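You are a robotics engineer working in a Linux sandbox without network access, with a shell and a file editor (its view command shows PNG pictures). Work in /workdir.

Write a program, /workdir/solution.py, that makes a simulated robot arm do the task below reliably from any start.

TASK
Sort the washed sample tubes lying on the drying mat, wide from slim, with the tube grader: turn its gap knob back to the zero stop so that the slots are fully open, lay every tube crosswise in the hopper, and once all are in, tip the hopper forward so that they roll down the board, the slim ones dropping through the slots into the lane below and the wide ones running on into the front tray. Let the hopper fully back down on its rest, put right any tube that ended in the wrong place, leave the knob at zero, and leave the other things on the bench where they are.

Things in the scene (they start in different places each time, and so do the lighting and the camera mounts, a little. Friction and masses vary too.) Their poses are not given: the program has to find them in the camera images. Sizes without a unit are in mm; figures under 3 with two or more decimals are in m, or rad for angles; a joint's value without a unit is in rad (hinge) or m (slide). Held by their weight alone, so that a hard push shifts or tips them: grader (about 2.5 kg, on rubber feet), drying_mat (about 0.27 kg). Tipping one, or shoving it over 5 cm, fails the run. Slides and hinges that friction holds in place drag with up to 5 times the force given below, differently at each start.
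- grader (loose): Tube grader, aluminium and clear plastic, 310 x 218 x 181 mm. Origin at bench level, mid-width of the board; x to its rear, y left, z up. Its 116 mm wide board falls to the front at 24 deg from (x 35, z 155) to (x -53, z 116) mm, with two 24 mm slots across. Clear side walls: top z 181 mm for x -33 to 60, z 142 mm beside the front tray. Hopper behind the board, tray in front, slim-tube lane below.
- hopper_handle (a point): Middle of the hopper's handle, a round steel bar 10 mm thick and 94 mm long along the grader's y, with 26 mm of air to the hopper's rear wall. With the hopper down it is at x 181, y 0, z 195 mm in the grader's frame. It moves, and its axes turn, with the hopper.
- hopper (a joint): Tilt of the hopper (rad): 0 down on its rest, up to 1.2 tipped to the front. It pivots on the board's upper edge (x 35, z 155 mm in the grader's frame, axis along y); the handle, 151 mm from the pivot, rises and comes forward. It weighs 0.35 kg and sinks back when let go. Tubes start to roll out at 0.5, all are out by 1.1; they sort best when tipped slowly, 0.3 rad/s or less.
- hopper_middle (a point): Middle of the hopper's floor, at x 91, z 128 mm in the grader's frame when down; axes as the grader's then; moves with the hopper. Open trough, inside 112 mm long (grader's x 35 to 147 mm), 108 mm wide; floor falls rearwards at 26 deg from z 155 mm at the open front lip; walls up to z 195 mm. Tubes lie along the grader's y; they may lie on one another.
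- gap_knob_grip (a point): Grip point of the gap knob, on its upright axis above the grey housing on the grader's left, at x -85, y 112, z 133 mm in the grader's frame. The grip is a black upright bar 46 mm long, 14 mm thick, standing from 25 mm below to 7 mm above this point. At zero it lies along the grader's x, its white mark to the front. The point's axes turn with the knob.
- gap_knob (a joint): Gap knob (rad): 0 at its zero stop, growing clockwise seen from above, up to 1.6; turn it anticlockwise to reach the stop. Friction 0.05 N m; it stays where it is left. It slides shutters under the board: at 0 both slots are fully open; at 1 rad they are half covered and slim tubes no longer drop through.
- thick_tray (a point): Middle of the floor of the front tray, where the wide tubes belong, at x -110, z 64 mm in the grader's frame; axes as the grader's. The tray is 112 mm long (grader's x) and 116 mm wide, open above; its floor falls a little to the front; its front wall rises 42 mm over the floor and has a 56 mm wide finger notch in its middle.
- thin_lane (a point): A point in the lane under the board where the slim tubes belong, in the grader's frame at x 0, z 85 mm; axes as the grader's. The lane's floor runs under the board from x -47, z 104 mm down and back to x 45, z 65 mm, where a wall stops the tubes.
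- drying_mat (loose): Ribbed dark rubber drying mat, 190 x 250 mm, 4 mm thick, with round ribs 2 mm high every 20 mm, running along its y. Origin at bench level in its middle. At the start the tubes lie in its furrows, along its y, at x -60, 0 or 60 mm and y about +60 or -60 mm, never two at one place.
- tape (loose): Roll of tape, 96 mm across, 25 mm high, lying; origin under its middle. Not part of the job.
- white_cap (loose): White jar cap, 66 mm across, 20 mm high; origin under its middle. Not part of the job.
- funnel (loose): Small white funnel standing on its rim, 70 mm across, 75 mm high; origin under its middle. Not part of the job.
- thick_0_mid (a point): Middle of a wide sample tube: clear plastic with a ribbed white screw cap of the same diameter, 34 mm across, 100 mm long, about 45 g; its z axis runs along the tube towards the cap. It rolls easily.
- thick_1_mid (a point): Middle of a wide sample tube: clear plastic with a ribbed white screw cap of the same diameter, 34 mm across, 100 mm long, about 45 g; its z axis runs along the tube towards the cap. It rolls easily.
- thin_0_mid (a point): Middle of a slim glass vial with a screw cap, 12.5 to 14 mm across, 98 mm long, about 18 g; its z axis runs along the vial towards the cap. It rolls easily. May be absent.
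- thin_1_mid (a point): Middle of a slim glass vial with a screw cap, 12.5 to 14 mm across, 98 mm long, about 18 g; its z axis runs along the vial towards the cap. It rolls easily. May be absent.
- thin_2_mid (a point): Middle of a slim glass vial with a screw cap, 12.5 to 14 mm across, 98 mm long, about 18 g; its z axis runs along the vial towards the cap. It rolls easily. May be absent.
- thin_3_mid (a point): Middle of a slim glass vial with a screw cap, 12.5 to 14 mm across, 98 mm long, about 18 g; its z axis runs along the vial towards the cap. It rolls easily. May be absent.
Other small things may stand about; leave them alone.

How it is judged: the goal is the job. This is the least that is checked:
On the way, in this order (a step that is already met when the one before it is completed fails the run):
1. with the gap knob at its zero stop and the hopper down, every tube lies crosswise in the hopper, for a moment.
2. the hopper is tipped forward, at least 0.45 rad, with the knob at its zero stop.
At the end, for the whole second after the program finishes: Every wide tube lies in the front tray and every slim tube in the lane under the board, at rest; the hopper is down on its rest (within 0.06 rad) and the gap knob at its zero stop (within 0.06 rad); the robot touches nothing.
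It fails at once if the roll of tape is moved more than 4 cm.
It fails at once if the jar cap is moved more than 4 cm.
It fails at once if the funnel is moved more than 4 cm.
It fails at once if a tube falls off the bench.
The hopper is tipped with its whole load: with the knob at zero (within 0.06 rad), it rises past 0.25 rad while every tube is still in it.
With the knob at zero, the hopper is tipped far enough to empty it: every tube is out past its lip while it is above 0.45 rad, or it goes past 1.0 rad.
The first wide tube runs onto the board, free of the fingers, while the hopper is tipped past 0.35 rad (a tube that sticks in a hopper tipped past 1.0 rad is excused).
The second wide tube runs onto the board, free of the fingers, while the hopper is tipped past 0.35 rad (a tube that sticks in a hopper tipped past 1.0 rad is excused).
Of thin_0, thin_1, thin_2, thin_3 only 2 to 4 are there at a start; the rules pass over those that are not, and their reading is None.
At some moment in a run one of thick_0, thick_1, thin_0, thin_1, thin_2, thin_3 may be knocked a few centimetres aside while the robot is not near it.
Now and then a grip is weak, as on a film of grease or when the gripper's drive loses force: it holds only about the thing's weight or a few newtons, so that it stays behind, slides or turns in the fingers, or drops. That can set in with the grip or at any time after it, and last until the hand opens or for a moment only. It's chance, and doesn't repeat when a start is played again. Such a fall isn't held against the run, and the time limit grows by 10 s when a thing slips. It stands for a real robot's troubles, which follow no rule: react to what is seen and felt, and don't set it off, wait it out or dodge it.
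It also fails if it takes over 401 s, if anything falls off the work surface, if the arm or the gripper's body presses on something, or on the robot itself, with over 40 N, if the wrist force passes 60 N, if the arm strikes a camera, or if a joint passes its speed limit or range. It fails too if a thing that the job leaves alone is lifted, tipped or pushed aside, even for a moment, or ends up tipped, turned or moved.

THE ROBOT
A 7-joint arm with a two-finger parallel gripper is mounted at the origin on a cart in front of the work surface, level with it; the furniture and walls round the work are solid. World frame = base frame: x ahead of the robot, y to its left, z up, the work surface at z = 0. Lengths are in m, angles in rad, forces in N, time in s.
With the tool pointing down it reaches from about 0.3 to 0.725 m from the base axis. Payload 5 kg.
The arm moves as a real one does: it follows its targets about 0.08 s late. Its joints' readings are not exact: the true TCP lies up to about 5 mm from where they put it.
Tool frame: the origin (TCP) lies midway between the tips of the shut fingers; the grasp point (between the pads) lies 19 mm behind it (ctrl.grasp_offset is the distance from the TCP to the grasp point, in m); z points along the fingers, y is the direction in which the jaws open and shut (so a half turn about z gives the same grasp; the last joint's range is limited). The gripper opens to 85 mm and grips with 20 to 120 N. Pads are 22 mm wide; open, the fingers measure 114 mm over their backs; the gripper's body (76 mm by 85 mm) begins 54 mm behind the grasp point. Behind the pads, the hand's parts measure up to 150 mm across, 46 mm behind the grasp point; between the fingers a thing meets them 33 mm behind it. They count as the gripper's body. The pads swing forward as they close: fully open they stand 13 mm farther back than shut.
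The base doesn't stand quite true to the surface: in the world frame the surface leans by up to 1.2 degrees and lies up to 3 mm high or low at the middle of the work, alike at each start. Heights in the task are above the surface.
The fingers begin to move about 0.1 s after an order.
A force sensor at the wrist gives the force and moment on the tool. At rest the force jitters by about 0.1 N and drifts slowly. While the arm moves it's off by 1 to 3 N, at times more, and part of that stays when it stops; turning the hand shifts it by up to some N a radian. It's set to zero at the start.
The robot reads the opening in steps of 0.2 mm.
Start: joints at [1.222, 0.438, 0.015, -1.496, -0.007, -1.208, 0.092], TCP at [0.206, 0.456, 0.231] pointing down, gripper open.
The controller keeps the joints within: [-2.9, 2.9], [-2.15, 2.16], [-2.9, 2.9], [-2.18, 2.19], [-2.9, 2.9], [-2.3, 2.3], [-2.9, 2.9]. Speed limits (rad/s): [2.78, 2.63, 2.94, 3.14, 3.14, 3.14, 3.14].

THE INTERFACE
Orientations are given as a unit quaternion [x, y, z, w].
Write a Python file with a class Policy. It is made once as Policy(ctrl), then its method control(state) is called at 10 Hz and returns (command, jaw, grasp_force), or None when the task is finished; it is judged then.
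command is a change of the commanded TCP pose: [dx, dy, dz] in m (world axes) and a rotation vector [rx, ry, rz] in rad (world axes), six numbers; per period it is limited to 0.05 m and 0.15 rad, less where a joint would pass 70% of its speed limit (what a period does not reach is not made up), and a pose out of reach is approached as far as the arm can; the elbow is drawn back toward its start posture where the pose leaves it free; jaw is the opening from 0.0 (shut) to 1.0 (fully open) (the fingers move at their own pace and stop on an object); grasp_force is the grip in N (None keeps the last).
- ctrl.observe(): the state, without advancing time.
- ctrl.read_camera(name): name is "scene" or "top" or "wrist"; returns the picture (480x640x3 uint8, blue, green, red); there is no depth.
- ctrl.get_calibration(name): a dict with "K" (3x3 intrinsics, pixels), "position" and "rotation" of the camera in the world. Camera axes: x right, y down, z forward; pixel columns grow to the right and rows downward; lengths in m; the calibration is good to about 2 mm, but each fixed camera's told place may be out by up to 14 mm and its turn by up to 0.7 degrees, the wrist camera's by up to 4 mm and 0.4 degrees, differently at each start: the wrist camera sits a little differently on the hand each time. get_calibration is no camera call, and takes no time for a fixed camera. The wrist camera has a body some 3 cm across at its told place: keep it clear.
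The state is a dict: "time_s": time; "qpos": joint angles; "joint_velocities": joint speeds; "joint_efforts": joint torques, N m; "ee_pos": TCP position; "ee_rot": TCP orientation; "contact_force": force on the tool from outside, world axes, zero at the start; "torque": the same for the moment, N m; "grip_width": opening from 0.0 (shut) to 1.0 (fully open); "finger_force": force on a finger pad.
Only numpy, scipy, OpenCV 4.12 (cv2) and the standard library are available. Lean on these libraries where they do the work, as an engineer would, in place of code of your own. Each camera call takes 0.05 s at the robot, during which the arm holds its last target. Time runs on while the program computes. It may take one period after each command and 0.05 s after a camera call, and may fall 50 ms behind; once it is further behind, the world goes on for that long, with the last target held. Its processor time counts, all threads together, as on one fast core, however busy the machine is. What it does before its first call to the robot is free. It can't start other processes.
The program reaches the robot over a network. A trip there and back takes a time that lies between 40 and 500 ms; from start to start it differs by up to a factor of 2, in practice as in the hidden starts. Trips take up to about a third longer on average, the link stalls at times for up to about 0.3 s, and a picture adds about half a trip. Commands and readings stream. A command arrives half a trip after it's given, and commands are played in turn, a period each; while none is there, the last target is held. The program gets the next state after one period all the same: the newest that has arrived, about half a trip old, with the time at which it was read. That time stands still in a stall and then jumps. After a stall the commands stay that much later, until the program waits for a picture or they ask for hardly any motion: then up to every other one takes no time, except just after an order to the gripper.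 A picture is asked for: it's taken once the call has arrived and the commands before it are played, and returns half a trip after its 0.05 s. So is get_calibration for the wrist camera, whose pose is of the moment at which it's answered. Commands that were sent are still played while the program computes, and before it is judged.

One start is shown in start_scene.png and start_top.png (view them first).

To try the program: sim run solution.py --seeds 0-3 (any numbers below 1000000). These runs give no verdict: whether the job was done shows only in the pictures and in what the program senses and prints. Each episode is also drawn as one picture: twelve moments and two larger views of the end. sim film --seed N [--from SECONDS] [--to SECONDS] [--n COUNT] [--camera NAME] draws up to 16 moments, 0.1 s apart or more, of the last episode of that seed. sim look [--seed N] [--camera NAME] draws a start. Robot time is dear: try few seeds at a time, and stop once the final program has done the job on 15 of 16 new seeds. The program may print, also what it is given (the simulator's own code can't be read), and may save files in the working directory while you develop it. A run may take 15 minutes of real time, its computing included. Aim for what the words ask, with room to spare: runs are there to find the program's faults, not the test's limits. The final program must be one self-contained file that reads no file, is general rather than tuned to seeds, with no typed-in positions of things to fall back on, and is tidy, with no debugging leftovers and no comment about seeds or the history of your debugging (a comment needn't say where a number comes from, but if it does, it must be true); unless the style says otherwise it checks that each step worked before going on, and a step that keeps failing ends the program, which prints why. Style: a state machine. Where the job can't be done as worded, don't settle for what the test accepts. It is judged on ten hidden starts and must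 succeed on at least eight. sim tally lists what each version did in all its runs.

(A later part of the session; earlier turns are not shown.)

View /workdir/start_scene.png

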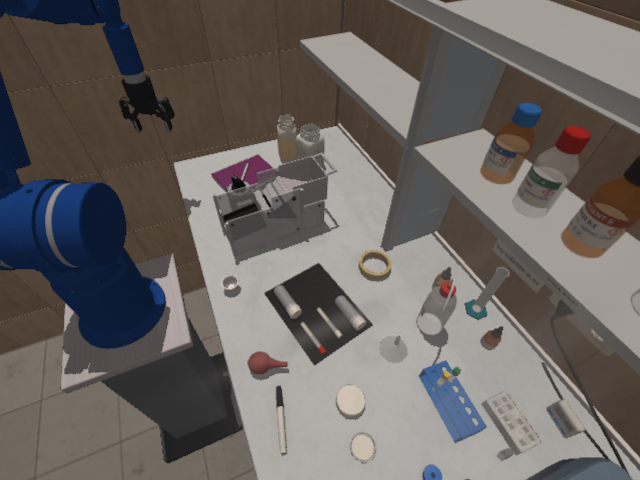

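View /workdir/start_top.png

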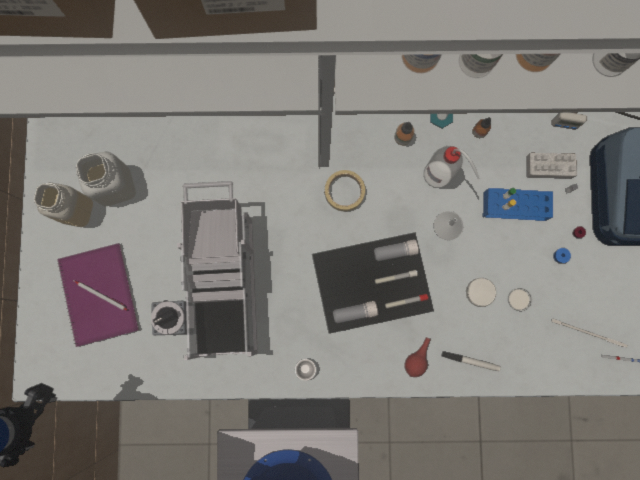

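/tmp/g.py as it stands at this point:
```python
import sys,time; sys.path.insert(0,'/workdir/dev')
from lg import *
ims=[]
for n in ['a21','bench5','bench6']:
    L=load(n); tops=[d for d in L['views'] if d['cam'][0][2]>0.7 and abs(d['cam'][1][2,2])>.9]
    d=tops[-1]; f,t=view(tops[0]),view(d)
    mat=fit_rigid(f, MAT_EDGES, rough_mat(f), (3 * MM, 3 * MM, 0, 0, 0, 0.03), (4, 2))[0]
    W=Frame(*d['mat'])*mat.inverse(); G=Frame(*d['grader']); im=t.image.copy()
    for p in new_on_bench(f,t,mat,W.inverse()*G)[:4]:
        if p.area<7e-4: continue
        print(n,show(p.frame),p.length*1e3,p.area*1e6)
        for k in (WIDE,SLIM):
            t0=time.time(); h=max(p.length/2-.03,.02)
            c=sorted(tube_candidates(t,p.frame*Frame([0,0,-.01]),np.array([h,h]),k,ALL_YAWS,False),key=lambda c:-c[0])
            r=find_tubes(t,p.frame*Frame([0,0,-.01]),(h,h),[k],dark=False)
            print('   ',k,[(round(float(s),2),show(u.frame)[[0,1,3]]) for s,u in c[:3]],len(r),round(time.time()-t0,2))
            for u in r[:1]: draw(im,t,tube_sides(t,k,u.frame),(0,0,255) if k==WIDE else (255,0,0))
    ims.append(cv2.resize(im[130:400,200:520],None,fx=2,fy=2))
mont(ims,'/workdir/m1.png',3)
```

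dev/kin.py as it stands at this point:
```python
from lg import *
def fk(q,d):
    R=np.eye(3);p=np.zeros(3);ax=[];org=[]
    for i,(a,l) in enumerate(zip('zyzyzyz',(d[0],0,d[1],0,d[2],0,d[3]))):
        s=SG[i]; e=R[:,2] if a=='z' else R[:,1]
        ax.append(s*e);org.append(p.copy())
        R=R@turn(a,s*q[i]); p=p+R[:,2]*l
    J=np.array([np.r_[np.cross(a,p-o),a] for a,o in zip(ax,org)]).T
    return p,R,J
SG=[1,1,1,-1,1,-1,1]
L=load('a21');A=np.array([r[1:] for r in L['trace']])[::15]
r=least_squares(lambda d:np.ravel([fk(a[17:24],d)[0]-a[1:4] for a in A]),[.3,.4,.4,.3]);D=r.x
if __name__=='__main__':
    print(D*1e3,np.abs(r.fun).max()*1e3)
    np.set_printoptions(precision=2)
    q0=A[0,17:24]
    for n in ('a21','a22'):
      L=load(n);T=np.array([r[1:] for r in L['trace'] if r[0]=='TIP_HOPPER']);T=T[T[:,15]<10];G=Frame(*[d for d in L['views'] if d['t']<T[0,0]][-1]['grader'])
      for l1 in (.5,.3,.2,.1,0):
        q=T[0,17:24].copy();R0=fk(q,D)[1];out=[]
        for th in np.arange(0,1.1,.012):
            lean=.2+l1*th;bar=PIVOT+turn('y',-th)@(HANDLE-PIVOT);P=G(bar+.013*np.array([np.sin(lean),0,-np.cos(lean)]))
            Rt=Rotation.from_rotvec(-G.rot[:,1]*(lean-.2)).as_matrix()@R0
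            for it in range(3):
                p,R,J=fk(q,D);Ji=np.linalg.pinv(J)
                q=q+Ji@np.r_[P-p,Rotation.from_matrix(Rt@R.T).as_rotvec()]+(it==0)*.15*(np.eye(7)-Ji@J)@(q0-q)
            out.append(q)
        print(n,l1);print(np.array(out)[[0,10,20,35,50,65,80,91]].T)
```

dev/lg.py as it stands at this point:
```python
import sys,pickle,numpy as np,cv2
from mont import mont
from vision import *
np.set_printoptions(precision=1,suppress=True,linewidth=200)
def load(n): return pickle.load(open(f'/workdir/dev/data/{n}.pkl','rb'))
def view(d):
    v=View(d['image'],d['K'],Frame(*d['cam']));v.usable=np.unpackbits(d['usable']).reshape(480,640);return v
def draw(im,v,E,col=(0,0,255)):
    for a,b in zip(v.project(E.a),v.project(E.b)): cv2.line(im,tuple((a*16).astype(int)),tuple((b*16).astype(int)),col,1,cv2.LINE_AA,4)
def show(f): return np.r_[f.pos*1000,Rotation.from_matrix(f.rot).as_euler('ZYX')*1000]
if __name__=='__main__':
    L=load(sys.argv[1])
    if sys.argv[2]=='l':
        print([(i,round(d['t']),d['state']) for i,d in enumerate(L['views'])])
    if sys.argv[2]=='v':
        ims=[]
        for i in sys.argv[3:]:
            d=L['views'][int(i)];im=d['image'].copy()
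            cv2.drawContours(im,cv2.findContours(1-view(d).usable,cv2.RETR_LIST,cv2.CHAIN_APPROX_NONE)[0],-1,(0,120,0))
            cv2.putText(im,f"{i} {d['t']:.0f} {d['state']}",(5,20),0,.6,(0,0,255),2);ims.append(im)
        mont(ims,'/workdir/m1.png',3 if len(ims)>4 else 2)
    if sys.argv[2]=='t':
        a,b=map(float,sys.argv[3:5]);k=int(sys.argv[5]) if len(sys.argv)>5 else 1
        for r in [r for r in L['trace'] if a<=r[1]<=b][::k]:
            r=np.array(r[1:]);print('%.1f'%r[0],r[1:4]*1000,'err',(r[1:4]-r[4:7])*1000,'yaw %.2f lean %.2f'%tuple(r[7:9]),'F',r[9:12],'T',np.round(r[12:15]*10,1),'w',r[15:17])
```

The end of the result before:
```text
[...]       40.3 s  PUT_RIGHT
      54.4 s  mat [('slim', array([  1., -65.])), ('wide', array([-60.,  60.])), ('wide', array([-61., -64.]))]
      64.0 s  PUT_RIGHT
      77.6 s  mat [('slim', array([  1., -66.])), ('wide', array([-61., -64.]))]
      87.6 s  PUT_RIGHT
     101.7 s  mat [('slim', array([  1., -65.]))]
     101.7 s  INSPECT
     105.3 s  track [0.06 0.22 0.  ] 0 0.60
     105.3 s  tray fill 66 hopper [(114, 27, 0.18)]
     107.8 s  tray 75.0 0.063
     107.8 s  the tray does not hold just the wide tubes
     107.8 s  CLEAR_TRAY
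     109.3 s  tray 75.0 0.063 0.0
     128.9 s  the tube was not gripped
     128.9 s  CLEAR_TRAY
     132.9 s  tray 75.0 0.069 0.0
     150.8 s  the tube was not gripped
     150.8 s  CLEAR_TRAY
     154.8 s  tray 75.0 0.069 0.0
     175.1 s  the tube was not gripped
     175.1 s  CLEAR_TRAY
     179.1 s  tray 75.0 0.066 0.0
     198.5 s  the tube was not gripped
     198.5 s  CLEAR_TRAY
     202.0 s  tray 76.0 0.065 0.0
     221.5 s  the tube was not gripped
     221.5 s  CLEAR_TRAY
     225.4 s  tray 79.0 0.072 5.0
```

```bash
cd /workdir/dev; cp data/550dbb34.pkl data/b21.pkl; cp data/b5048e25.pkl data/tr1.pkl; cp data/fdb5c995.pkl data/a23.pkl; python3 lg.py tr1 t 115 130 3;  python3 lg.py tr1 t 140 151 4; python3 lg.py b21 l | tail -c 400; python3 lg.py b21 t 164 183 6; cd ..; sim film --seed 22 --from 114 --to 127.5 --n 16 --camera wrist; sim film --seed 21 --from 165 --to 190 --n 16 --camera top
```

View /workdir/pics/part_13_22.png

View /workdir/pics/part_14_21.png

```text
115.0 [304.5 113.1  83.8] err [-0.4  0.6  1.9] yaw 1.62 lean 0.16 F [-0.   0.5 -0.3] T [ 5.2 -0.   1.1] w [ 0. 20.]
115.4 [304.5 112.5  82.6] err [-0.4  0.   1.3] yaw 1.62 lean 0.16 F [-0.  -0.1 -0.4] T [ 6.1 -0.3  1.1] w [ 0. 20.]
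115.8 [304.9 112.3  82. ] err [-0.1 -0.2  1.4] yaw 1.62 lean 0.16 F [-0.  -0.6 -0.2] T [ 5.9 -0.1  1.3] w [ 0. 20.]
116.0 [305.  113.   81.4] err [-0.1  0.5  1.4] yaw 1.62 lean 0.16 F [-0.  -0.1 -0.2] T [ 3.  -0.2  1.2] w [-0. 20.]
116.3 [305.5 112.7  81.1] err [0.3 0.2 1.6] yaw 1.62 lean 0.16 F [-0.  -0.1  0.2] T [ 5.3 -0.1  1.2] w [ 0. 20.]
116.6 [305.6 113.2  80.3] err [0.3 0.7 1.4] yaw 1.62 lean 0.16 F [-0.   0.5 -0. ] T [ 2.2 -0.1  0.9] w [ 0. 20.]
116.9 [305.4 112.9  79.8] err [0.  0.3 1.5] yaw 1.62 lean 0.16 F [-0.  -0.1 -0. ] T [ 7.4 -0.   1.3] w [ 0. 20.]
117.2 [305.9 112.7  79.4] err [0.4 0.1 1.7] yaw 1.62 lean 0.16 F [-0.  -0.3 -0. ] T [ 7.7 -0.   1.4] w [-0. 20.]
117.5 [305.4 113.1  78.6] err [-0.2  0.6  1.5] yaw 1.62 lean 0.16 F [-0.  -0.2 -0.1] T [7.9 0.1 1.2] w [ 0. 20.]
117.8 [305.9 112.9  78.3] err [0.2 0.3 1.8] yaw 1.62 lean 0.16 F [-0.  -1.2  1.1] T [32.8  2.4  2.3] w [ 0.1 20. ]
118.1 [305.8 112.9  77.5] err [  2.2   0.4 -14.4] yaw 1.62 lean 0.16 F [-0.  -4.7 -0.8] T [152.2  -1.2   2.7] w [-0. 20.]
118.4 [305.7 113.   77.3] err [  2.3   0.5 -16.8] yaw 1.62 lean 0.16 F [-0.  -4.  -3.2] T [151.7  -5.    1.1] w [-0.1 20. ]
118.7 [305.1 112.3  95. ] err [ 1.7 -0.2  1.3] yaw 1.62 lean 0.16 F [-0.   0.8 -0.8] T [ 9.4 -0.3  0.9] w [ 0. 20.]
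119.0 [304.3 112.6  95.4] err [0.2 0.1 5.6] yaw 1.62 lean 0.16 F [-0.   0.1 -0.7] T [ 6.3 -0.3  1.3] w [ 0. 20.]
119.3 [303.8 113.1  94.3] err [-0.9  0.4  8.8] yaw 1.62 lean 0.16 F [-0.   0.3 -0.4] T [ 4.7 -0.3  1.2] w [-0. 20.]
119.6 [304.8 113.8  89.5] err [-0.6  1.   8.3] yaw 1.62 lean 0.16 F [-0.  -0.2 -1.3] T [ 4.8 -0.1  1.3] w [ 0. 20.]
119.9 [306.7 114.1  85.1] err [1.  1.3 5.3] yaw 1.62 lean 0.16 F [-0.  -0.1  0.1] T [ 4.2 -0.2  1. ] w [-0. 20.]
120.2 [305.9 113.2  80.6] err [0.2 0.4 0.8] yaw 1.62 lean 0.16 F [-0.   0.   0.1] T [ 1.8 -0.4  1.1] w [ 0. 20.]
120.5 [305.8 113.   80.2] err [0.  0.2 0.3] yaw 1.62 lean 0.16 F [-0.  -0.1 -0.1] T [ 1.4 -0.3  1.2] w [ 0. 20.]
120.8 [305.8 113.   80.1] err [-1.6  0.1  0.1] yaw 1.62 lean 0.16 F [-0.  -0.1 -0.5] T [ 4.  -0.1  1.3] w [ 0. 20.]
121.1 [305.8 113.   80.1] err [-3.3 -0.  -0.2] yaw 1.62 lean 0.16 F [-0.  -0.1 -0.3] T [ 4.4 -0.1  1.2] w [ 0. 20.]
121.4 [307.  112.1  80.4] err [-3.8 -1.  -0.2] yaw 1.62 lean 0.16 F [-0.  -0.7 -1.9] T [11.8 -1.4  2.5] w [-0. 20.]
121.7 [310.1 112.9  80.9] err [-2.5 -0.3  0. ] yaw 1.62 lean 0.16 F [-0.  -3.3  0.3] T [46.   1.1  6. ] w [ 0.1 20. ]
122.0 [311.3 113.4  81.1] err [-3.   0.1 -0.1] yaw 1.62 lean 0.16 F [-0.  -3.2 -0.9] T [42.9 -1.8  5.6] w [-0. 20.]
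122.3 [312.9 113.5  81.4] err [-3.2  0.1 -0. ] yaw 1.62 lean 0.16 F [-0.  -6.   0.1] T [72.8  0.5  8.9] w [ 0. 20.]
122.6 [313.8 113.4  81.7] err [2.7 0.3 1. ] yaw 1.62 lean 0.16 F [ -0.  -11.1   1.3] T [143.2   3.6  16. ] w [ 0.1 20. ]
122.9 [314.7 113.5  81.8] err [9.  0.7 2. ] yaw 1.62 lean 0.16 F [ -0.  -18.   -0.7] T [263.3   0.2  23.3] w [ 0.1 20. ]
123.2 [308.3 117.4  80. ] err [2.6 4.5 0.2] yaw 1.62 lean 0.16 F [-0.  -0.5  0.7] T [7.  0.1 1.3] w [ 0. 20.]
123.5 [306.  113.4  80.4] err [0.4 0.6 0.6] yaw 1.62 lean 0.16 F [-0.  -0.2 -0. ] T [-0.8 -0.3  1. ] w [-0. 20.]
123.8 [305.6 113.   80.1] err [-0.4  0.1  0.6] yaw 1.62 lean 0.16 F [-0.  -0.3 -0.4] T [-0.2 -0.2  1.3] w [ 0. 20.]
124.0 [305.6 112.9  80.1] err [-0.7  0.1  1.1] yaw 1.62 lean 0.16 F [-0.  -0.3 -0.2] T [ 3.3 -0.4  1.2] w [ 0. 20.]
124.4 [306.  113.1  80.1] err [-0.7  0.2  1.6] yaw 1.62 lean 0.16 F [-0.  -0.1 -0.4] T [ 2.2 -0.2  1.2] w [ 0. 20.]
124.7 [306.5 112.5  80.2] err [-0.6 -0.4  2. ] yaw 1.62 lean 0.16 F [-0.   0.2 -0.5] T [ 7.3 -0.1  1.2] w [-0. 20.]
125.0 [306.7 112.5  79.6] err [-0.8 -0.4  2. ] yaw 1.62 lean 0.16 F [-0.  -0.8 -0.7] T [11.6 -1.2  2.4] w [-0. 20.]
125.3 [306.3 112.6  78.3] err [ 0.  -0.2 -0.7] yaw 1.62 lean 0.16 F [-0.  -3.9  0. ] T [78.5  1.8  4.6] w [ 0.1 20. ]
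125.6 [306.3 112.6  78. ] err [ 10.4   0.6 -12.6] yaw 1.62 lean 0.16 F [-0.  -6.8  1.2] T [134.7   3.    6.9] w [ 0.1 20. ]
125.9 [306.  113.5  78.2] err [ 10.1   1.4 -12.4] yaw 1.62 lean 0.16 F [-0.  -0.5 -0.8] T [ 0.6 -0.8  1.6] w [-0. 20.]
126.2 [298.7 111.8  90.2] err [ 2.  -0.2  0.7] yaw 1.62 lean 0.16 F [-0.  -0.3 -1. ] T [ 9.  -0.3  1.2] w [-0. 20.]
126.5 [296.8 112.7  91. ] err [-2.8  0.5  4.7] yaw 1.62 lean 0.16 F [-0.   0.3 -0.3] T [ 0.5 -0.2  1. ] w [-0. 20.]
126.8 [296.9 111.6  89.7] err [-5.4 -0.8  6.7] yaw 1.62 lean 0.16 F [-0.   0.2 -0.3] T [ 9.3 -0.2  1.2] w [-0. 20.]
127.1 [298.2 112.4  86.3] err [-6.8 -0.2  6.2] yaw 1.62 lean 0.16 F [-0.   0.3 -1. ] T [ 4.3 -0.3  0.9] w [ 0. 20.]
127.4 [302.7 112.5  82.3] err [-2.5 -0.1  2.5] yaw 1.62 lean 0.16 F [-0.   0.2  0.1] T [3.7 0.1 1.3] w [ 0. 20.]
127.7 [305.1 112.7  80.1] err [-0.1  0.1  0.4] yaw 1.62 lean 0.16 F [-0.   0.1 -0.6] T [ 6.3 -0.2  1.2] w [ 0. 20.]
128.0 [305.3 112.7  80.2] err [0.1 0.2 0.4] yaw 1.62 lean 0.16 F [-0.  -0.2 -0.7] T [ 2.1 -0.3  1.1] w [ 0. 20.]
128.3 [305.3 112.8  80.2] err [ -2.6   0.3 -13.1] yaw 1.62 lean 0.16 F [-0.   0.1 -0.5] T [ 4.4 -0.3  1.2] w [ 0. 20.]
128.6 [307.2 114.5  81.2] err [ -4.8   2.2 -32.4] yaw 1.62 lean 0.16 F [-0.  -0.4 -0.3] T [ 0.3 -0.2  0.8] w [ 0. 20.]
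128.9 [310.4 111.7  99.8] err [ -4.4  -0.6 -27.3] yaw 1.62 lean 0.16 F [-0.   0.3 -0.7] T [ 3.4 -0.3  1.1] w [-0. 20.]
129.2 [313.8 113.1 120.7] err [ -1.    0.9 -16.7] yaw 1.62 lean 0.16 F [-0.  -0.4 -0.6] T [ 8.9 -0.2  1.2] w [-0. 20.]
129.5 [314.3 112.6 128.5] err [ -0.5   0.4 -52.6] yaw 1.62 lean 0.16 F [-0.  -0.6 -0.5] T [-4.9 -0.1  1.3] w [ 0. 20.]
129.8 [314.6 111.8 152.1] err [ -0.2  -0.4 -72.6] yaw 1.62 lean 0.16 F [-0.  -0.6 -1.4] T [ 2.8 -0.   1.1] w [ 0. 20.]
140.1 [306.4 112.4  81.1] err [-0.3 -0.2  1.4] yaw 1.62 lean 0.16 F [-0.  -0.1 -0.3] T [ 3.4 -0.1  0.9] w [ 0. 20.]
140.5 [306.5 112.9  80.2] err [-0.3  0.3  1.3] yaw 1.62 lean 0.16 F [-0.  -0.2 -0.5] T [3.3 0.  1.3] w [ 0. 20.]
140.8 [307.3 112.9  79.9] err [0.4 0.2 1.7] yaw 1.62 lean 0.16 F [-0.  -2.1 -0.3] T [26.5  0.4  3.9] w [ 0. 20.]
141.3 [307.3 113.2  78.9] err [  2.2   0.7 -14.4] yaw 1.62 lean 0.16 F [-0.  -4.7  0.4] T [68.8  1.6  7.6] w [ 0. 20.]
141.7 [305.6 113.   85.4] err [  0.8   0.6 -10.1] yaw 1.62 lean 0.16 F [-0.   0.2  0.5] T [-8.7 -0.   1.3] w [ 0. 20.]
142.1 [306.1 112.7  97. ] err [0.7 0.1 4.5] yaw 1.62 lean 0.16 F [-0.   0.2 -0.6] T [ 2.5 -0.2  1.1] w [ 0. 20.]
142.3 [305.6 113.2  96.4] err [-0.6  0.5  9.6] yaw 1.62 lean 0.16 F [-0.   0.2  0.1] T [ 0.9 -0.1  1.2] w [-0. 20.]
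142.9 [307.  113.7  91.3] err [-0.1  0.8  9.8] yaw 1.62 lean 0.16 F [-0.  -0.2 -0.2] T [-1.7 -0.2  0.9] w [ 0. 20.]
143.3 [307.1 113.1  84.6] err [-0.1  0.3  3.5] yaw 1.62 lean 0.16 F [-0.   0.5 -0.5] T [ 9.7 -0.1  1.2] w [-0. 20.]
143.6 [307.2 113.   81.5] err [0.  0.2 0.4] yaw 1.62 lean 0.16 F [-0.  -0.3 -0.1] T [21.1  0.3  2.2] w [ 0. 20.]
144.0 [307.2 113.   81.5] err [-1.7  0.1  0.1] yaw 1.62 lean 0.16 F [-0.  -0.6 -0.1] T [22.6  0.4  2.6] w [ 0. 20.]
144.4 [307.4 112.7  81.5] err [-3.8 -0.3 -0.3] yaw 1.62 lean 0.16 F [-0.  -0.7  0.6] T [16.4  1.4  2.5] w [ 0. 20.]
144.9 [311.4 112.7  82.2] err [-2.1 -0.5 -0. ] yaw 1.62 lean 0.16 F [-0.  -7.2 -1.7] T [102.   -1.9   9.9] w [-0. 20.]
145.3 [312.7 112.6  82.5] err [ 5.6 -0.2  1.3] yaw 1.62 lean 0.16 F [ -0.  -14.1   0.3] T [205.4   2.6  19. ] w [ 0.1 20. ]
145.7 [309.2 115.   81.6] err [2.  2.1 0.4] yaw 1.62 lean 0.16 F [-0.  -0.  -0.7] T [ 1.3 -0.4  1.1] w [ 0. 20.]
146.0 [307.5 113.5  81.4] err [0.2 0.7 0.4] yaw 1.62 lean 0.16 F [-0.   0.5 -0.2] T [ 5.5 -0.2  1.1] w [-0. 20.]
146.5 [307.4 112.8  81.6] err [-0.4 -0.1  1.2] yaw 1.62 lean 0.16 F [-0.   0.1 -0.7] T [ 6.6 -0.2  1.4] w [ 0. 20.]
146.9 [307.3 113.   81.5] err [-1.   0.1  1.8] yaw 1.62 lean 0.16 F [-0.   0.  -0.8] T [ 2.9 -0.4  1.3] w [ 0. 20.]
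147.3 [308.  112.7  80.6] err [ 0.7 -0.1 -0.5] yaw 1.62 lean 0.16 F [-0.  -2.1 -1.9] T [44.  -2.   4.9] w [-0. 20.]
147.7 [307.5 112.6  79.7] err [  9.6   1.1 -14.1] yaw 1.62 lean 0.16 F [-0.  -8.6 -1.1] T [121.7  -0.7  12.6] w [ 0. 20.]
148.1 [299.5 111.7  94. ] err [1.4 0.2 0.5] yaw 1.62 lean 0.16 F [-0.   0.1 -0.7] T [ 4.5 -0.3  1.3] w [ 0. 20.]
148.5 [298.5 111.5  94.3] err [-3.1 -0.2  5. ] yaw 1.62 lean 0.16 F [-0.  -0.2 -0. ] T [ 3.1 -0.2  1.3] w [ 0. 20.]
148.8 [298.1 111.6  91.8] err [-7.1 -0.3  6.8] yaw 1.62 lean 0.16 F [-0.   0.2  0. ] T [ 5.6 -0.   1.2] w [ 0. 20.]
149.2 [301.5 110.9  86.6] err [-5.5 -1.1  3.8] yaw 1.62 lean 0.16 F [-0.  -0.1 -0.4] T [ 2.6 -0.3  1.4] w [-0. 20.]
149.7 [306.9 112.1  83.1] err [-0.1  0.1  0.4] yaw 1.62 lean 0.16 F [-0.   0.1 -0.2] T [ 3.8 -0.1  1.2] w [ 0. 20.]
150.1 [307.1 112.2  83.1] err [-0.3  0.2 -1.5] yaw 1.62 lean 0.16 F [-0.  -0.1 -0.5] T [ 6.9 -0.   1.2] w [ 0. 20.]
150.4 [307.2 112.3  83.2] err [ -5.9   0.1 -29.3] yaw 1.62 lean 0.16 F [-0.  -0.2 -1. ] T [ 7.1 -0.2  1.3] w [ 0. 20.]
150.9 [312.7 112.  106.9] err [ -3.6  -0.3 -21.1] yaw 1.62 lean 0.16 F [-0.   0.4 -0.6] T [ 0.7 -0.2  1.2] w [ 0. 20.]
, (21, 109, 'AIM'), (22, 114, 'TAKE_TUBE'), (23, 120, 'LOAD_TUBE'), (24, 127, 'CHECK_LOAD'), (25, 130, 'CHOOSE_TUBE'), (26, 133, 'AIM'), (27, 139, 'TAKE_TUBE'), (28, 143, 'LOAD_TUBE'), (29, 151, 'CHECK_LOAD'), (30, 154, 'CHOOSE_TUBE'), (31, 159, 'SEARCH_BENCH'), (32, 168, 'AIM'), (33, 183, 'CHOOSE_TUBE'), (34, 188, 'SEARCH_BENCH'), (35, 218, 'INSPECT'), (36, 220, 'INSPECT'), (37, 223, 'INSPECT')]
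164.1 [495.3 133.1 304.1] err [-46.4 115.7  23.8] yaw 0.58 lean -0.01 F [-0.  -0.4 -0.5] T [7.8 0.4 0.3] w [ 0.  85.1]
164.7 [543.2   9.  278. ] err [-50.9 123.1  24.6] yaw 0.00 lean -0.02 F [-0.1  0.9  0.5] T [-4.4 -0.1  0.1] w [ 0.  85.1]
165.2 [ 589.4 -107.6  254.1] err [-53.3  95.6  63.2] yaw -0.38 lean -0.02 F [-0.1  0.6 -2.5] T [-11.2   0.    0.7] w [-0.  85.1]
165.9 [ 644.1 -207.3  183.9] err [-25.9  -2.8  83.1] yaw -0.39 lean -0.02 F [-0.1  0.7 -0.8] T [21.2  0.4  0.8] w [-0.  85.1]
166.5 [ 670.1 -204.4  100.3] err [-0.1  0.1  0.3] yaw -0.39 lean -0.02 F [-0.1  0.6 -0.2] T [1.6 0.3 0.8] w [-0.  85.1]
167.0 [ 670.4 -204.2  100.4] err [0.2 0.3 0.5] yaw -0.39 lean -0.02 F [-0.1  0.6 -0.8] T [5.6 0.3 0.7] w [ 0.  85.1]
168.5 [ 670.6 -205.   100.7] err [-32.1  12.3   4.8] yaw -0.38 lean -0.03 F [-0.2  0.4 -0.6] T [12.   0.3  0.8] w [-0.  80.5]
169.1 [ 711.3 -220.4  102.3] err [-50.7  20.3  20.4] yaw -0.37 lean -0.04 F [-0.4  0.9 -1.9] T [-7.1  0.5  1.7] w [0. 0.]
169.7 [ 765.5 -241.8   88.9] err [-3.8  1.2 36.2] yaw -0.37 lean -0.04 F [-0.4 -0.1 -1.7] T [12.2  0.7  2.3] w [-0.  0.]
170.3 [ 769.4 -242.7   52.9] err [0.2 0.3 0.2] yaw -0.37 lean -0.04 F [-0.4  0.5 -0.2] T [7.2 0.8 2.6] w [-0.  0.]
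170.9 [ 768.8 -242.5   51. ] err [-0.8  0.5  7.9] yaw -0.37 lean -0.04 F [-0.4  0.4 -0.2] T [1.1 0.8 2.5] w [-0.  0.]
171.5 [ 770.5 -242.8   44.8] err [ 0.5  0.  13.2] yaw -0.37 lean -0.04 F [-0.4  0.9 -0.2] T [10.   0.8  2.6] w [-0.  0.]
172.1 [ 770.1 -242.5   32.1] err [0.1 0.3 4.4] yaw -0.37 lean -0.04 F [-0.4  0.8 -0.6] T [2.4 0.9 2.7] w [-0.  0.]
172.7 [ 770.  -242.4   27.5] err [ 2.2 -0.5 -0.1] yaw -0.37 lean -0.04 F [-0.4  0.4 -0.7] T [0.2 0.8 2.6] w [0. 0.]
173.3 [ 768.8 -241.7   25.9] err [14.7 -5.  -1.3] yaw -0.37 lean -0.04 F [-0.3  0.8 -0.8] T [10.8  0.3  1.1] w [-0.  0.]
173.8 [ 756.7 -237.6   28.1] err [16.3 -6.1  1.2] yaw -0.37 lean -0.04 F [-0.3  0.8 -0.1] T [5.8 0.6 2.1] w [-0.  0.]
174.5 [ 740.5 -231.3   27.4] err [13.7 -5.   0.9] yaw -0.37 lean -0.03 F [-0.3  0.9 -1.1] T [-3.   0.5  1.7] w [-0.  0.]
175.1 [ 727.1 -226.1   27. ] err [13.5 -4.8  0.9] yaw -0.37 lean -0.03 F [-0.2  1.2 -0.3] T [3.  0.5 1.6] w [0. 0.]
175.7 [ 714.6 -221.2   26.8] err [ 1.5 -0.1  0.7] yaw -0.37 lean -0.03 F [-0.2  2.3 -1. ] T [ 2.5 -0.9 -2.3] w [0. 0.]
176.3 [ 713.3 -220.2   26.4] err [-3.1  2.2  0.2] yaw -0.37 lean -0.03 F [-0.2  2.5 -1.6] T [10.  -0.7 -2.2] w [0. 0.]
176.9 [ 717.5 -222.    31.1] err [  0.7   0.5 -26.8] yaw -0.37 lean -0.03 F [-0.2  1.2 -0.5] T [9.2 0.4 1.3] w [-0.  0.]
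177.5 [ 718.1 -222.9   61.7] err [ 18.9  -0.4 -33.9] yaw -0.37 lean -0.03 F [-0.2  0.9 -0.5] T [2.3 0.4 1.4] w [-0.  0.]
178.1 [ 696.5 -218.   107.3] err [ 48.8   4.5 -92. ] yaw -0.37 lean -0.03 F [-0.2 -1.   1.5] T [-5.8  0.5  1.5] w [-0.  0.]
178.7 [ 646.6 -219.6  210. ] err [ 16.8   2.8 -25. ] yaw -0.36 lean -0.03 F [-0.2  1.5  0.8] T [6.1 0.5 1.8] w [-0.  0.]
179.3 [ 628.1 -223.2  234.5] err [ 23.8 -11.4  -1.3] yaw 0.03 lean -0.02 F [-0.2  0.4 -0.3] T [-1.2  0.5  1.5] w [-0.  19.5]
179.9 [ 596.8 -213.6  235.7] err [ 31.1 -18.   -1.2] yaw 0.63 lean -0.01 F [-0.1  0.3 -0.9] T [-9.3 -0.1  1.2] w [ 0.  85.1]
180.5 [ 561.  -196.   236.1] err [ 33.6 -16.4  -1.8] yaw 1.22 lean -0.00 F [-0.   1.7 -1. ] T [-9.4 -0.6  0.6] w [ 0.  85.1]
181.1 [ 516.3 -182.   237.4] err [ 2.  -7.8 -0.9] yaw 1.42 lean 0.00 F [-0.  -0.5 -0.4] T [-1.2 -0.   0.2] w [ 0.  85.1]
181.7 [ 511.  -175.3  239.2] err [-3.3 -1.2  0.9] yaw 1.42 lean 0.00 F [-0.   0.2 -0.5] T [-2.9 -0.   0.1] w [ 0.  85.1]
182.3 [ 514.4 -173.9  238.9] err [0.1 0.2 0.6] yaw 1.42 lean 0.00 F [-0.   1.  -0.1] T [ 0.5 -0.1  0.3] w [ 0.  85.1]
picture: /workdir/pics/part_13_22.png
picture: /workdir/pics/part_14_21.png
```

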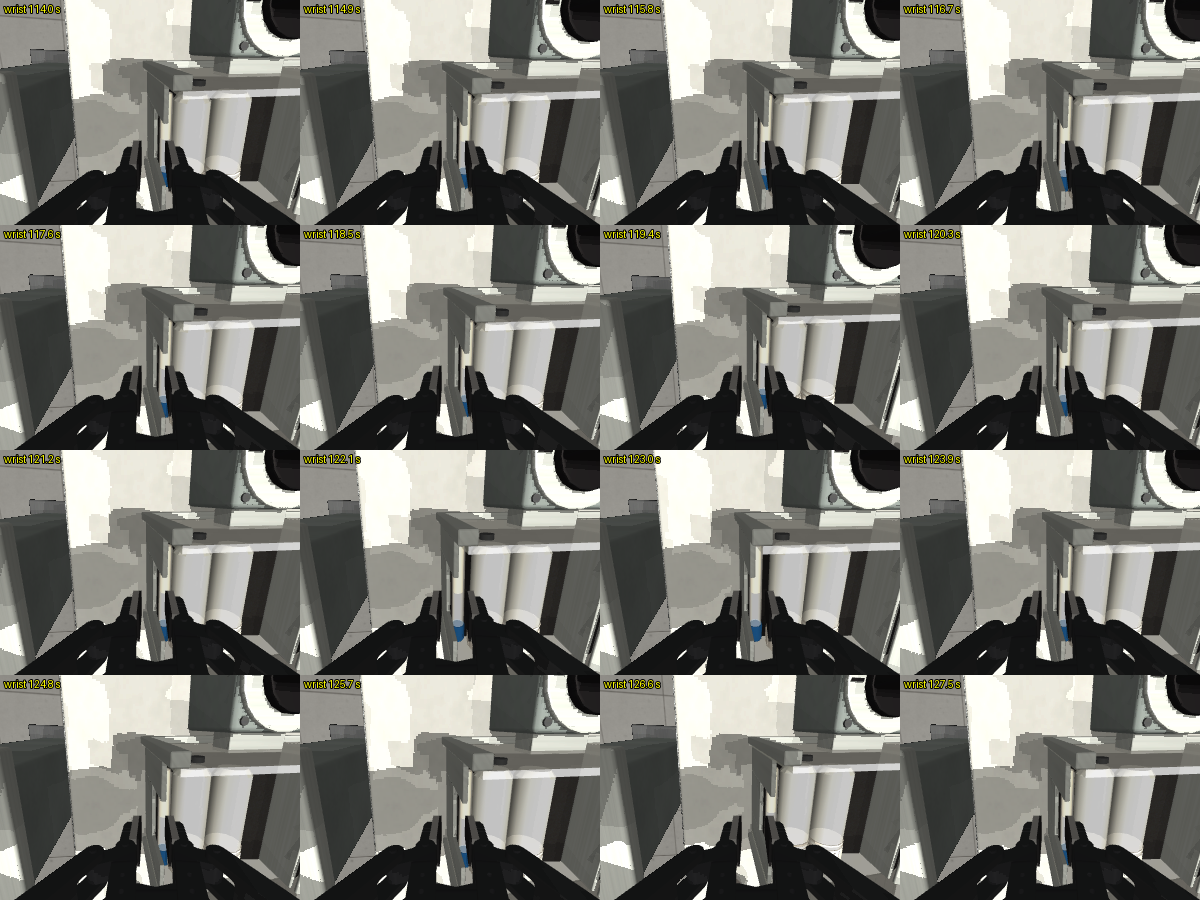

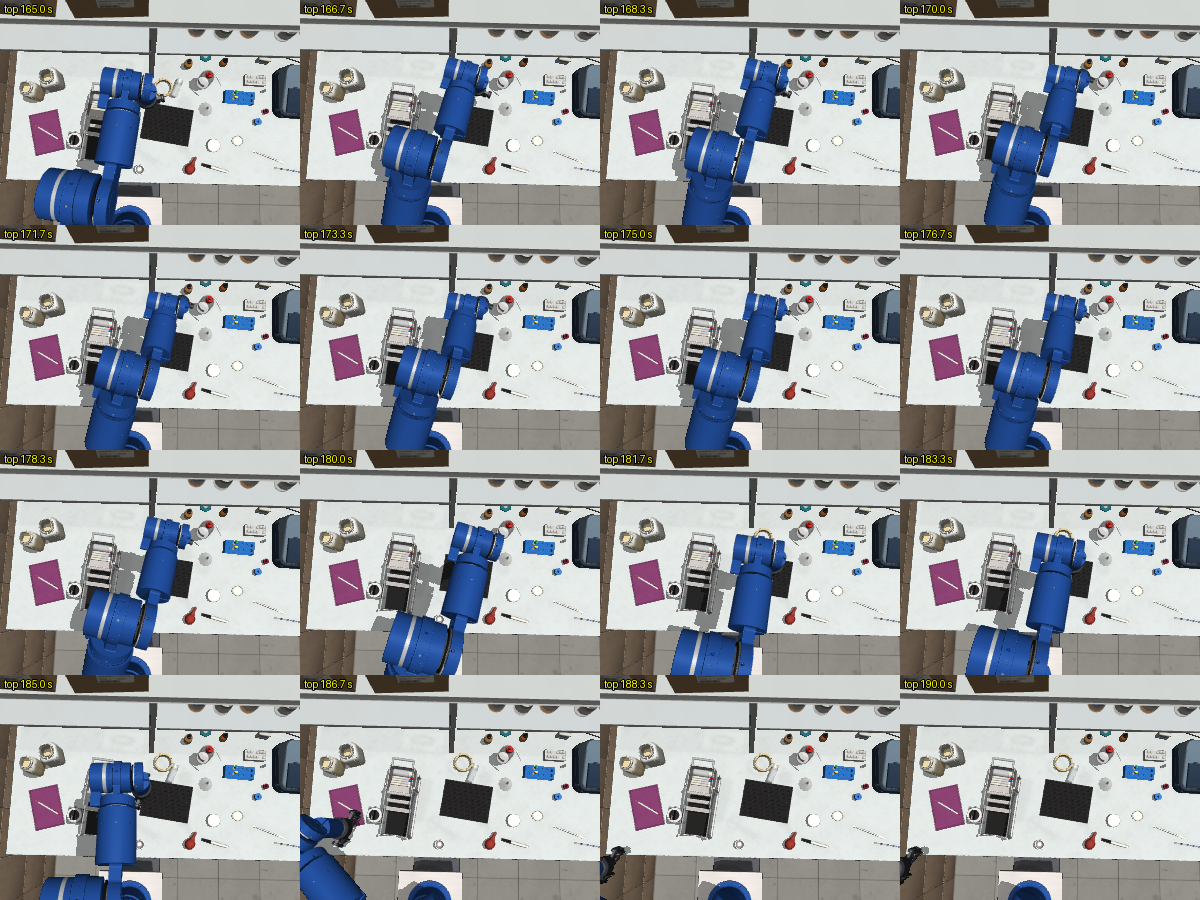

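```bash
cd /workdir/dev; sed -i 's/r=np.array(r\[1:\]);print/r=np.delete(np.array(r[1:]),9) if len(r)>25 else np.array(r[1:]);print/' lg.py; cat > /tmp/g.py <<'E'
import sys; sys.path.insert(0,'/workdir/dev')
from lg import *
L=load('b21'); f,t=view(L['views'][0]),view(L['views'][34]); d=L['views'][34]
mat=fit_rigid(f, MAT_EDGES, rough_mat(f), (3 * MM, 3 * MM, 0, 0, 0, 0.03), (4, 2))[0]
W=Frame(*d['mat'])*mat.inverse(); G=Frame(*d['grader'])
for p in new_on_bench(f,t,mat,W.inverse()*G)[:3]:
    print(show(W*p.frame),p.length*1e3,p.area*1e6, show(W*stray_tube(t,p,[WIDE]).frame))
    h=p.length/2-.02
    print([(round(float(s),2),show(u.frame)[[0,1,3]]) for s,u in sorted(tube_candidates(t,p.frame*Frame([0,0,-.01]),np.array([h,h]),WIDE,ALL_YAWS,False),key=lambda c:-c[0])[:4]])
V=L['views']
mont([cv2.resize(t.image[150:270,290:450],None,fx=4,fy=4,interpolation=cv2.INTER_CUBIC),V[32]['image'],V[33]['image'],V[19]['image'],V[24]['image'],V[29]['image']],'/workdir/m1.png',3)
im=np.full((600,1500,3),255,np.uint8)
for k,n in enumerate(['b21','a23']):
    L=load(n); T=[r for r in L['trace']]
    i0=[i for i,r in enumerate(T) if r[0]=='TIP_HOPPER'][0]; i1=[i for i,r in enumerate(T) if r[0]=='INSPECT'][0]
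    A=np.delete(np.array([r[1:] for r in T[i0:i1]]),9,1); A=A[A[:,15]<10]
    d=[d for d in L['views'] if d['t']<A[0,0]][-1]; G=Frame(*d['grader'])
    def rad(P,lean):
        p=G.local(P)-PIVOT-0.013*np.c_[np.sin(lean),0*lean,-np.cos(lean)]
        return np.hypot(p[:,0],p[:,2])*1e3-151.4,np.arctan2(p[:,2],p[:,0]),p[:,1]*1e3
    rc,ac,yc=rad(A[:,4:7],A[:,8]); a=ac
    for _ in range(3): rm,a,ym=rad(A[:,1:4],0.2+0.22*(a-0.267))
    F=A[:,9:12]@G.rot; Fr=F[:,0]*np.cos(a)+F[:,2]*np.sin(a); Ft=-F[:,0]*np.sin(a)+F[:,2]*np.cos(a)
    x=((A[:,0]-A[0,0])*80+20); y0=150+300*k
    cv2.line(im,(0,y0),(1500,y0),(180,180,180))
    for s,c,g in ((rc,(0,160,0),14),(rm,(255,0,0),14),(Fr,(0,0,255),5),(Ft,(255,0,255),5),(a-.267,(0,0,0),100),(F[:,1],(0,200,255),5)):
        cv2.polylines(im,[np.c_[x,y0-s*g].astype(np.int32)],False,c,1,cv2.LINE_AA)
    print(n); print(np.round(A[::12,17:24],3).astype(str))
cv2.imwrite('/workdir/m2.png',im)
E
python3 /tmp/g.py
```

View /workdir/m1.png

View /workdir/m2.png

```text
[ 653.9 -176.9   18.  1557.8   -6.7  -33.8] 256.5763244628906 16178.473387045318 [ 647.3 -196.5   24.6 2809.6   30.   -17. ]
[(0.87, array([ 667.4, -193.4, 2764.2])), (0.76, array([ 666.7, -192.1, 2851.5])), (0.62, array([ 671.9, -190.4, 2938.8])), (0.61, array([ 661.2, -162.1, 2415.2]))]
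[ 409.9 -154.3    9.9 1401.5  -11.9  -32.3] 256.1886291503906 3689.773957441299 [ 409.6 -154.4   16.9 1401.5  -11.9  -32.3]
[]
[  76.1  100.6    0.1 1530.2   -7.6  -33.6] 122.60203552246094 987.1128601701494 [  75.9  100.5    7.1 1530.2   -7.6  -33.6]
[]
b21
[['0.244' '0.732' '0.097' '-1.144' '-0.165' '-1.09' '-1.084']
 ['0.251' '0.7' '0.09' '-1.174' '-0.165' '-1.073' '-1.078']
 ['0.291' '0.619' '0.052' '-1.251' '-0.165' '-1.034' '-1.061']
 ['0.33' '0.556' '0.017' '-1.318' '-0.165' '-0.998' '-1.043']
 ['0.371' '0.501' '-0.016' '-1.382' '-0.171' '-0.964' '-1.022']
 ['0.423' '0.444' '-0.054' '-1.453' '-0.183' '-0.926' '-0.993']
 ['0.483' '0.389' '-0.094' '-1.528' '-0.203' '-0.884' '-0.953']
 ['0.553' '0.337' '-0.138' '-1.607' '-0.233' '-0.841' '-0.902']
 ['0.589' '0.318' '-0.162' '-1.634' '-0.241' '-0.828' '-0.882']
 ['0.524' '0.37' '-0.133' '-1.551' '-0.204' '-0.866' '-0.944']
 ['0.404' '0.487' '-0.056' '-1.39' '-0.16' '-0.951' '-1.026']
 ['0.316' '0.605' '0.015' '-1.25' '-0.151' '-1.025' '-1.069']
 ['0.268' '0.688' '0.062' '-1.164' '-0.151' '-1.07' '-1.084']
 ['0.249' '0.723' '0.085' '-1.131' '-0.156' '-1.089' '-1.088']]
a23
[['0.243' '0.728' '0.105' '-1.156' '-0.169' '-1.083' '-1.079']
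 ['0.264' '0.691' '0.082' '-1.19' '-0.169' '-1.063' '-1.076']
 ['0.307' '0.606' '0.04' '-1.271' '-0.167' '-1.022' '-1.058']
 ['0.347' '0.542' '0.005' '-1.338' '-0.164' '-0.988' '-1.037']
 ['0.393' '0.486' '-0.031' '-1.407' '-0.172' '-0.948' '-1.014']
 ['0.447' '0.431' '-0.07' '-1.479' '-0.185' '-0.907' '-0.983']
 ['0.509' '0.378' '-0.112' '-1.553' '-0.206' '-0.865' '-0.942']
 ['0.582' '0.327' '-0.157' '-1.631' '-0.239' '-0.821' '-0.887']
 ['0.598' '0.318' '-0.168' '-1.645' '-0.242' '-0.814' '-0.878']
 ['0.517' '0.386' '-0.126' '-1.542' '-0.194' '-0.87' '-0.953']
 ['0.401' '0.501' '-0.05' '-1.387' '-0.154' '-0.956' '-1.029']
 ['0.318' '0.616' '0.019' '-1.257' '-0.146' '-1.026' '-1.068']
 ['0.276' '0.688' '0.06' '-1.187' '-0.147' '-1.062' '-1.082']
 ['0.258' '0.72' '0.08' '-1.159' '-0.152' '-1.077' '-1.086']]
```

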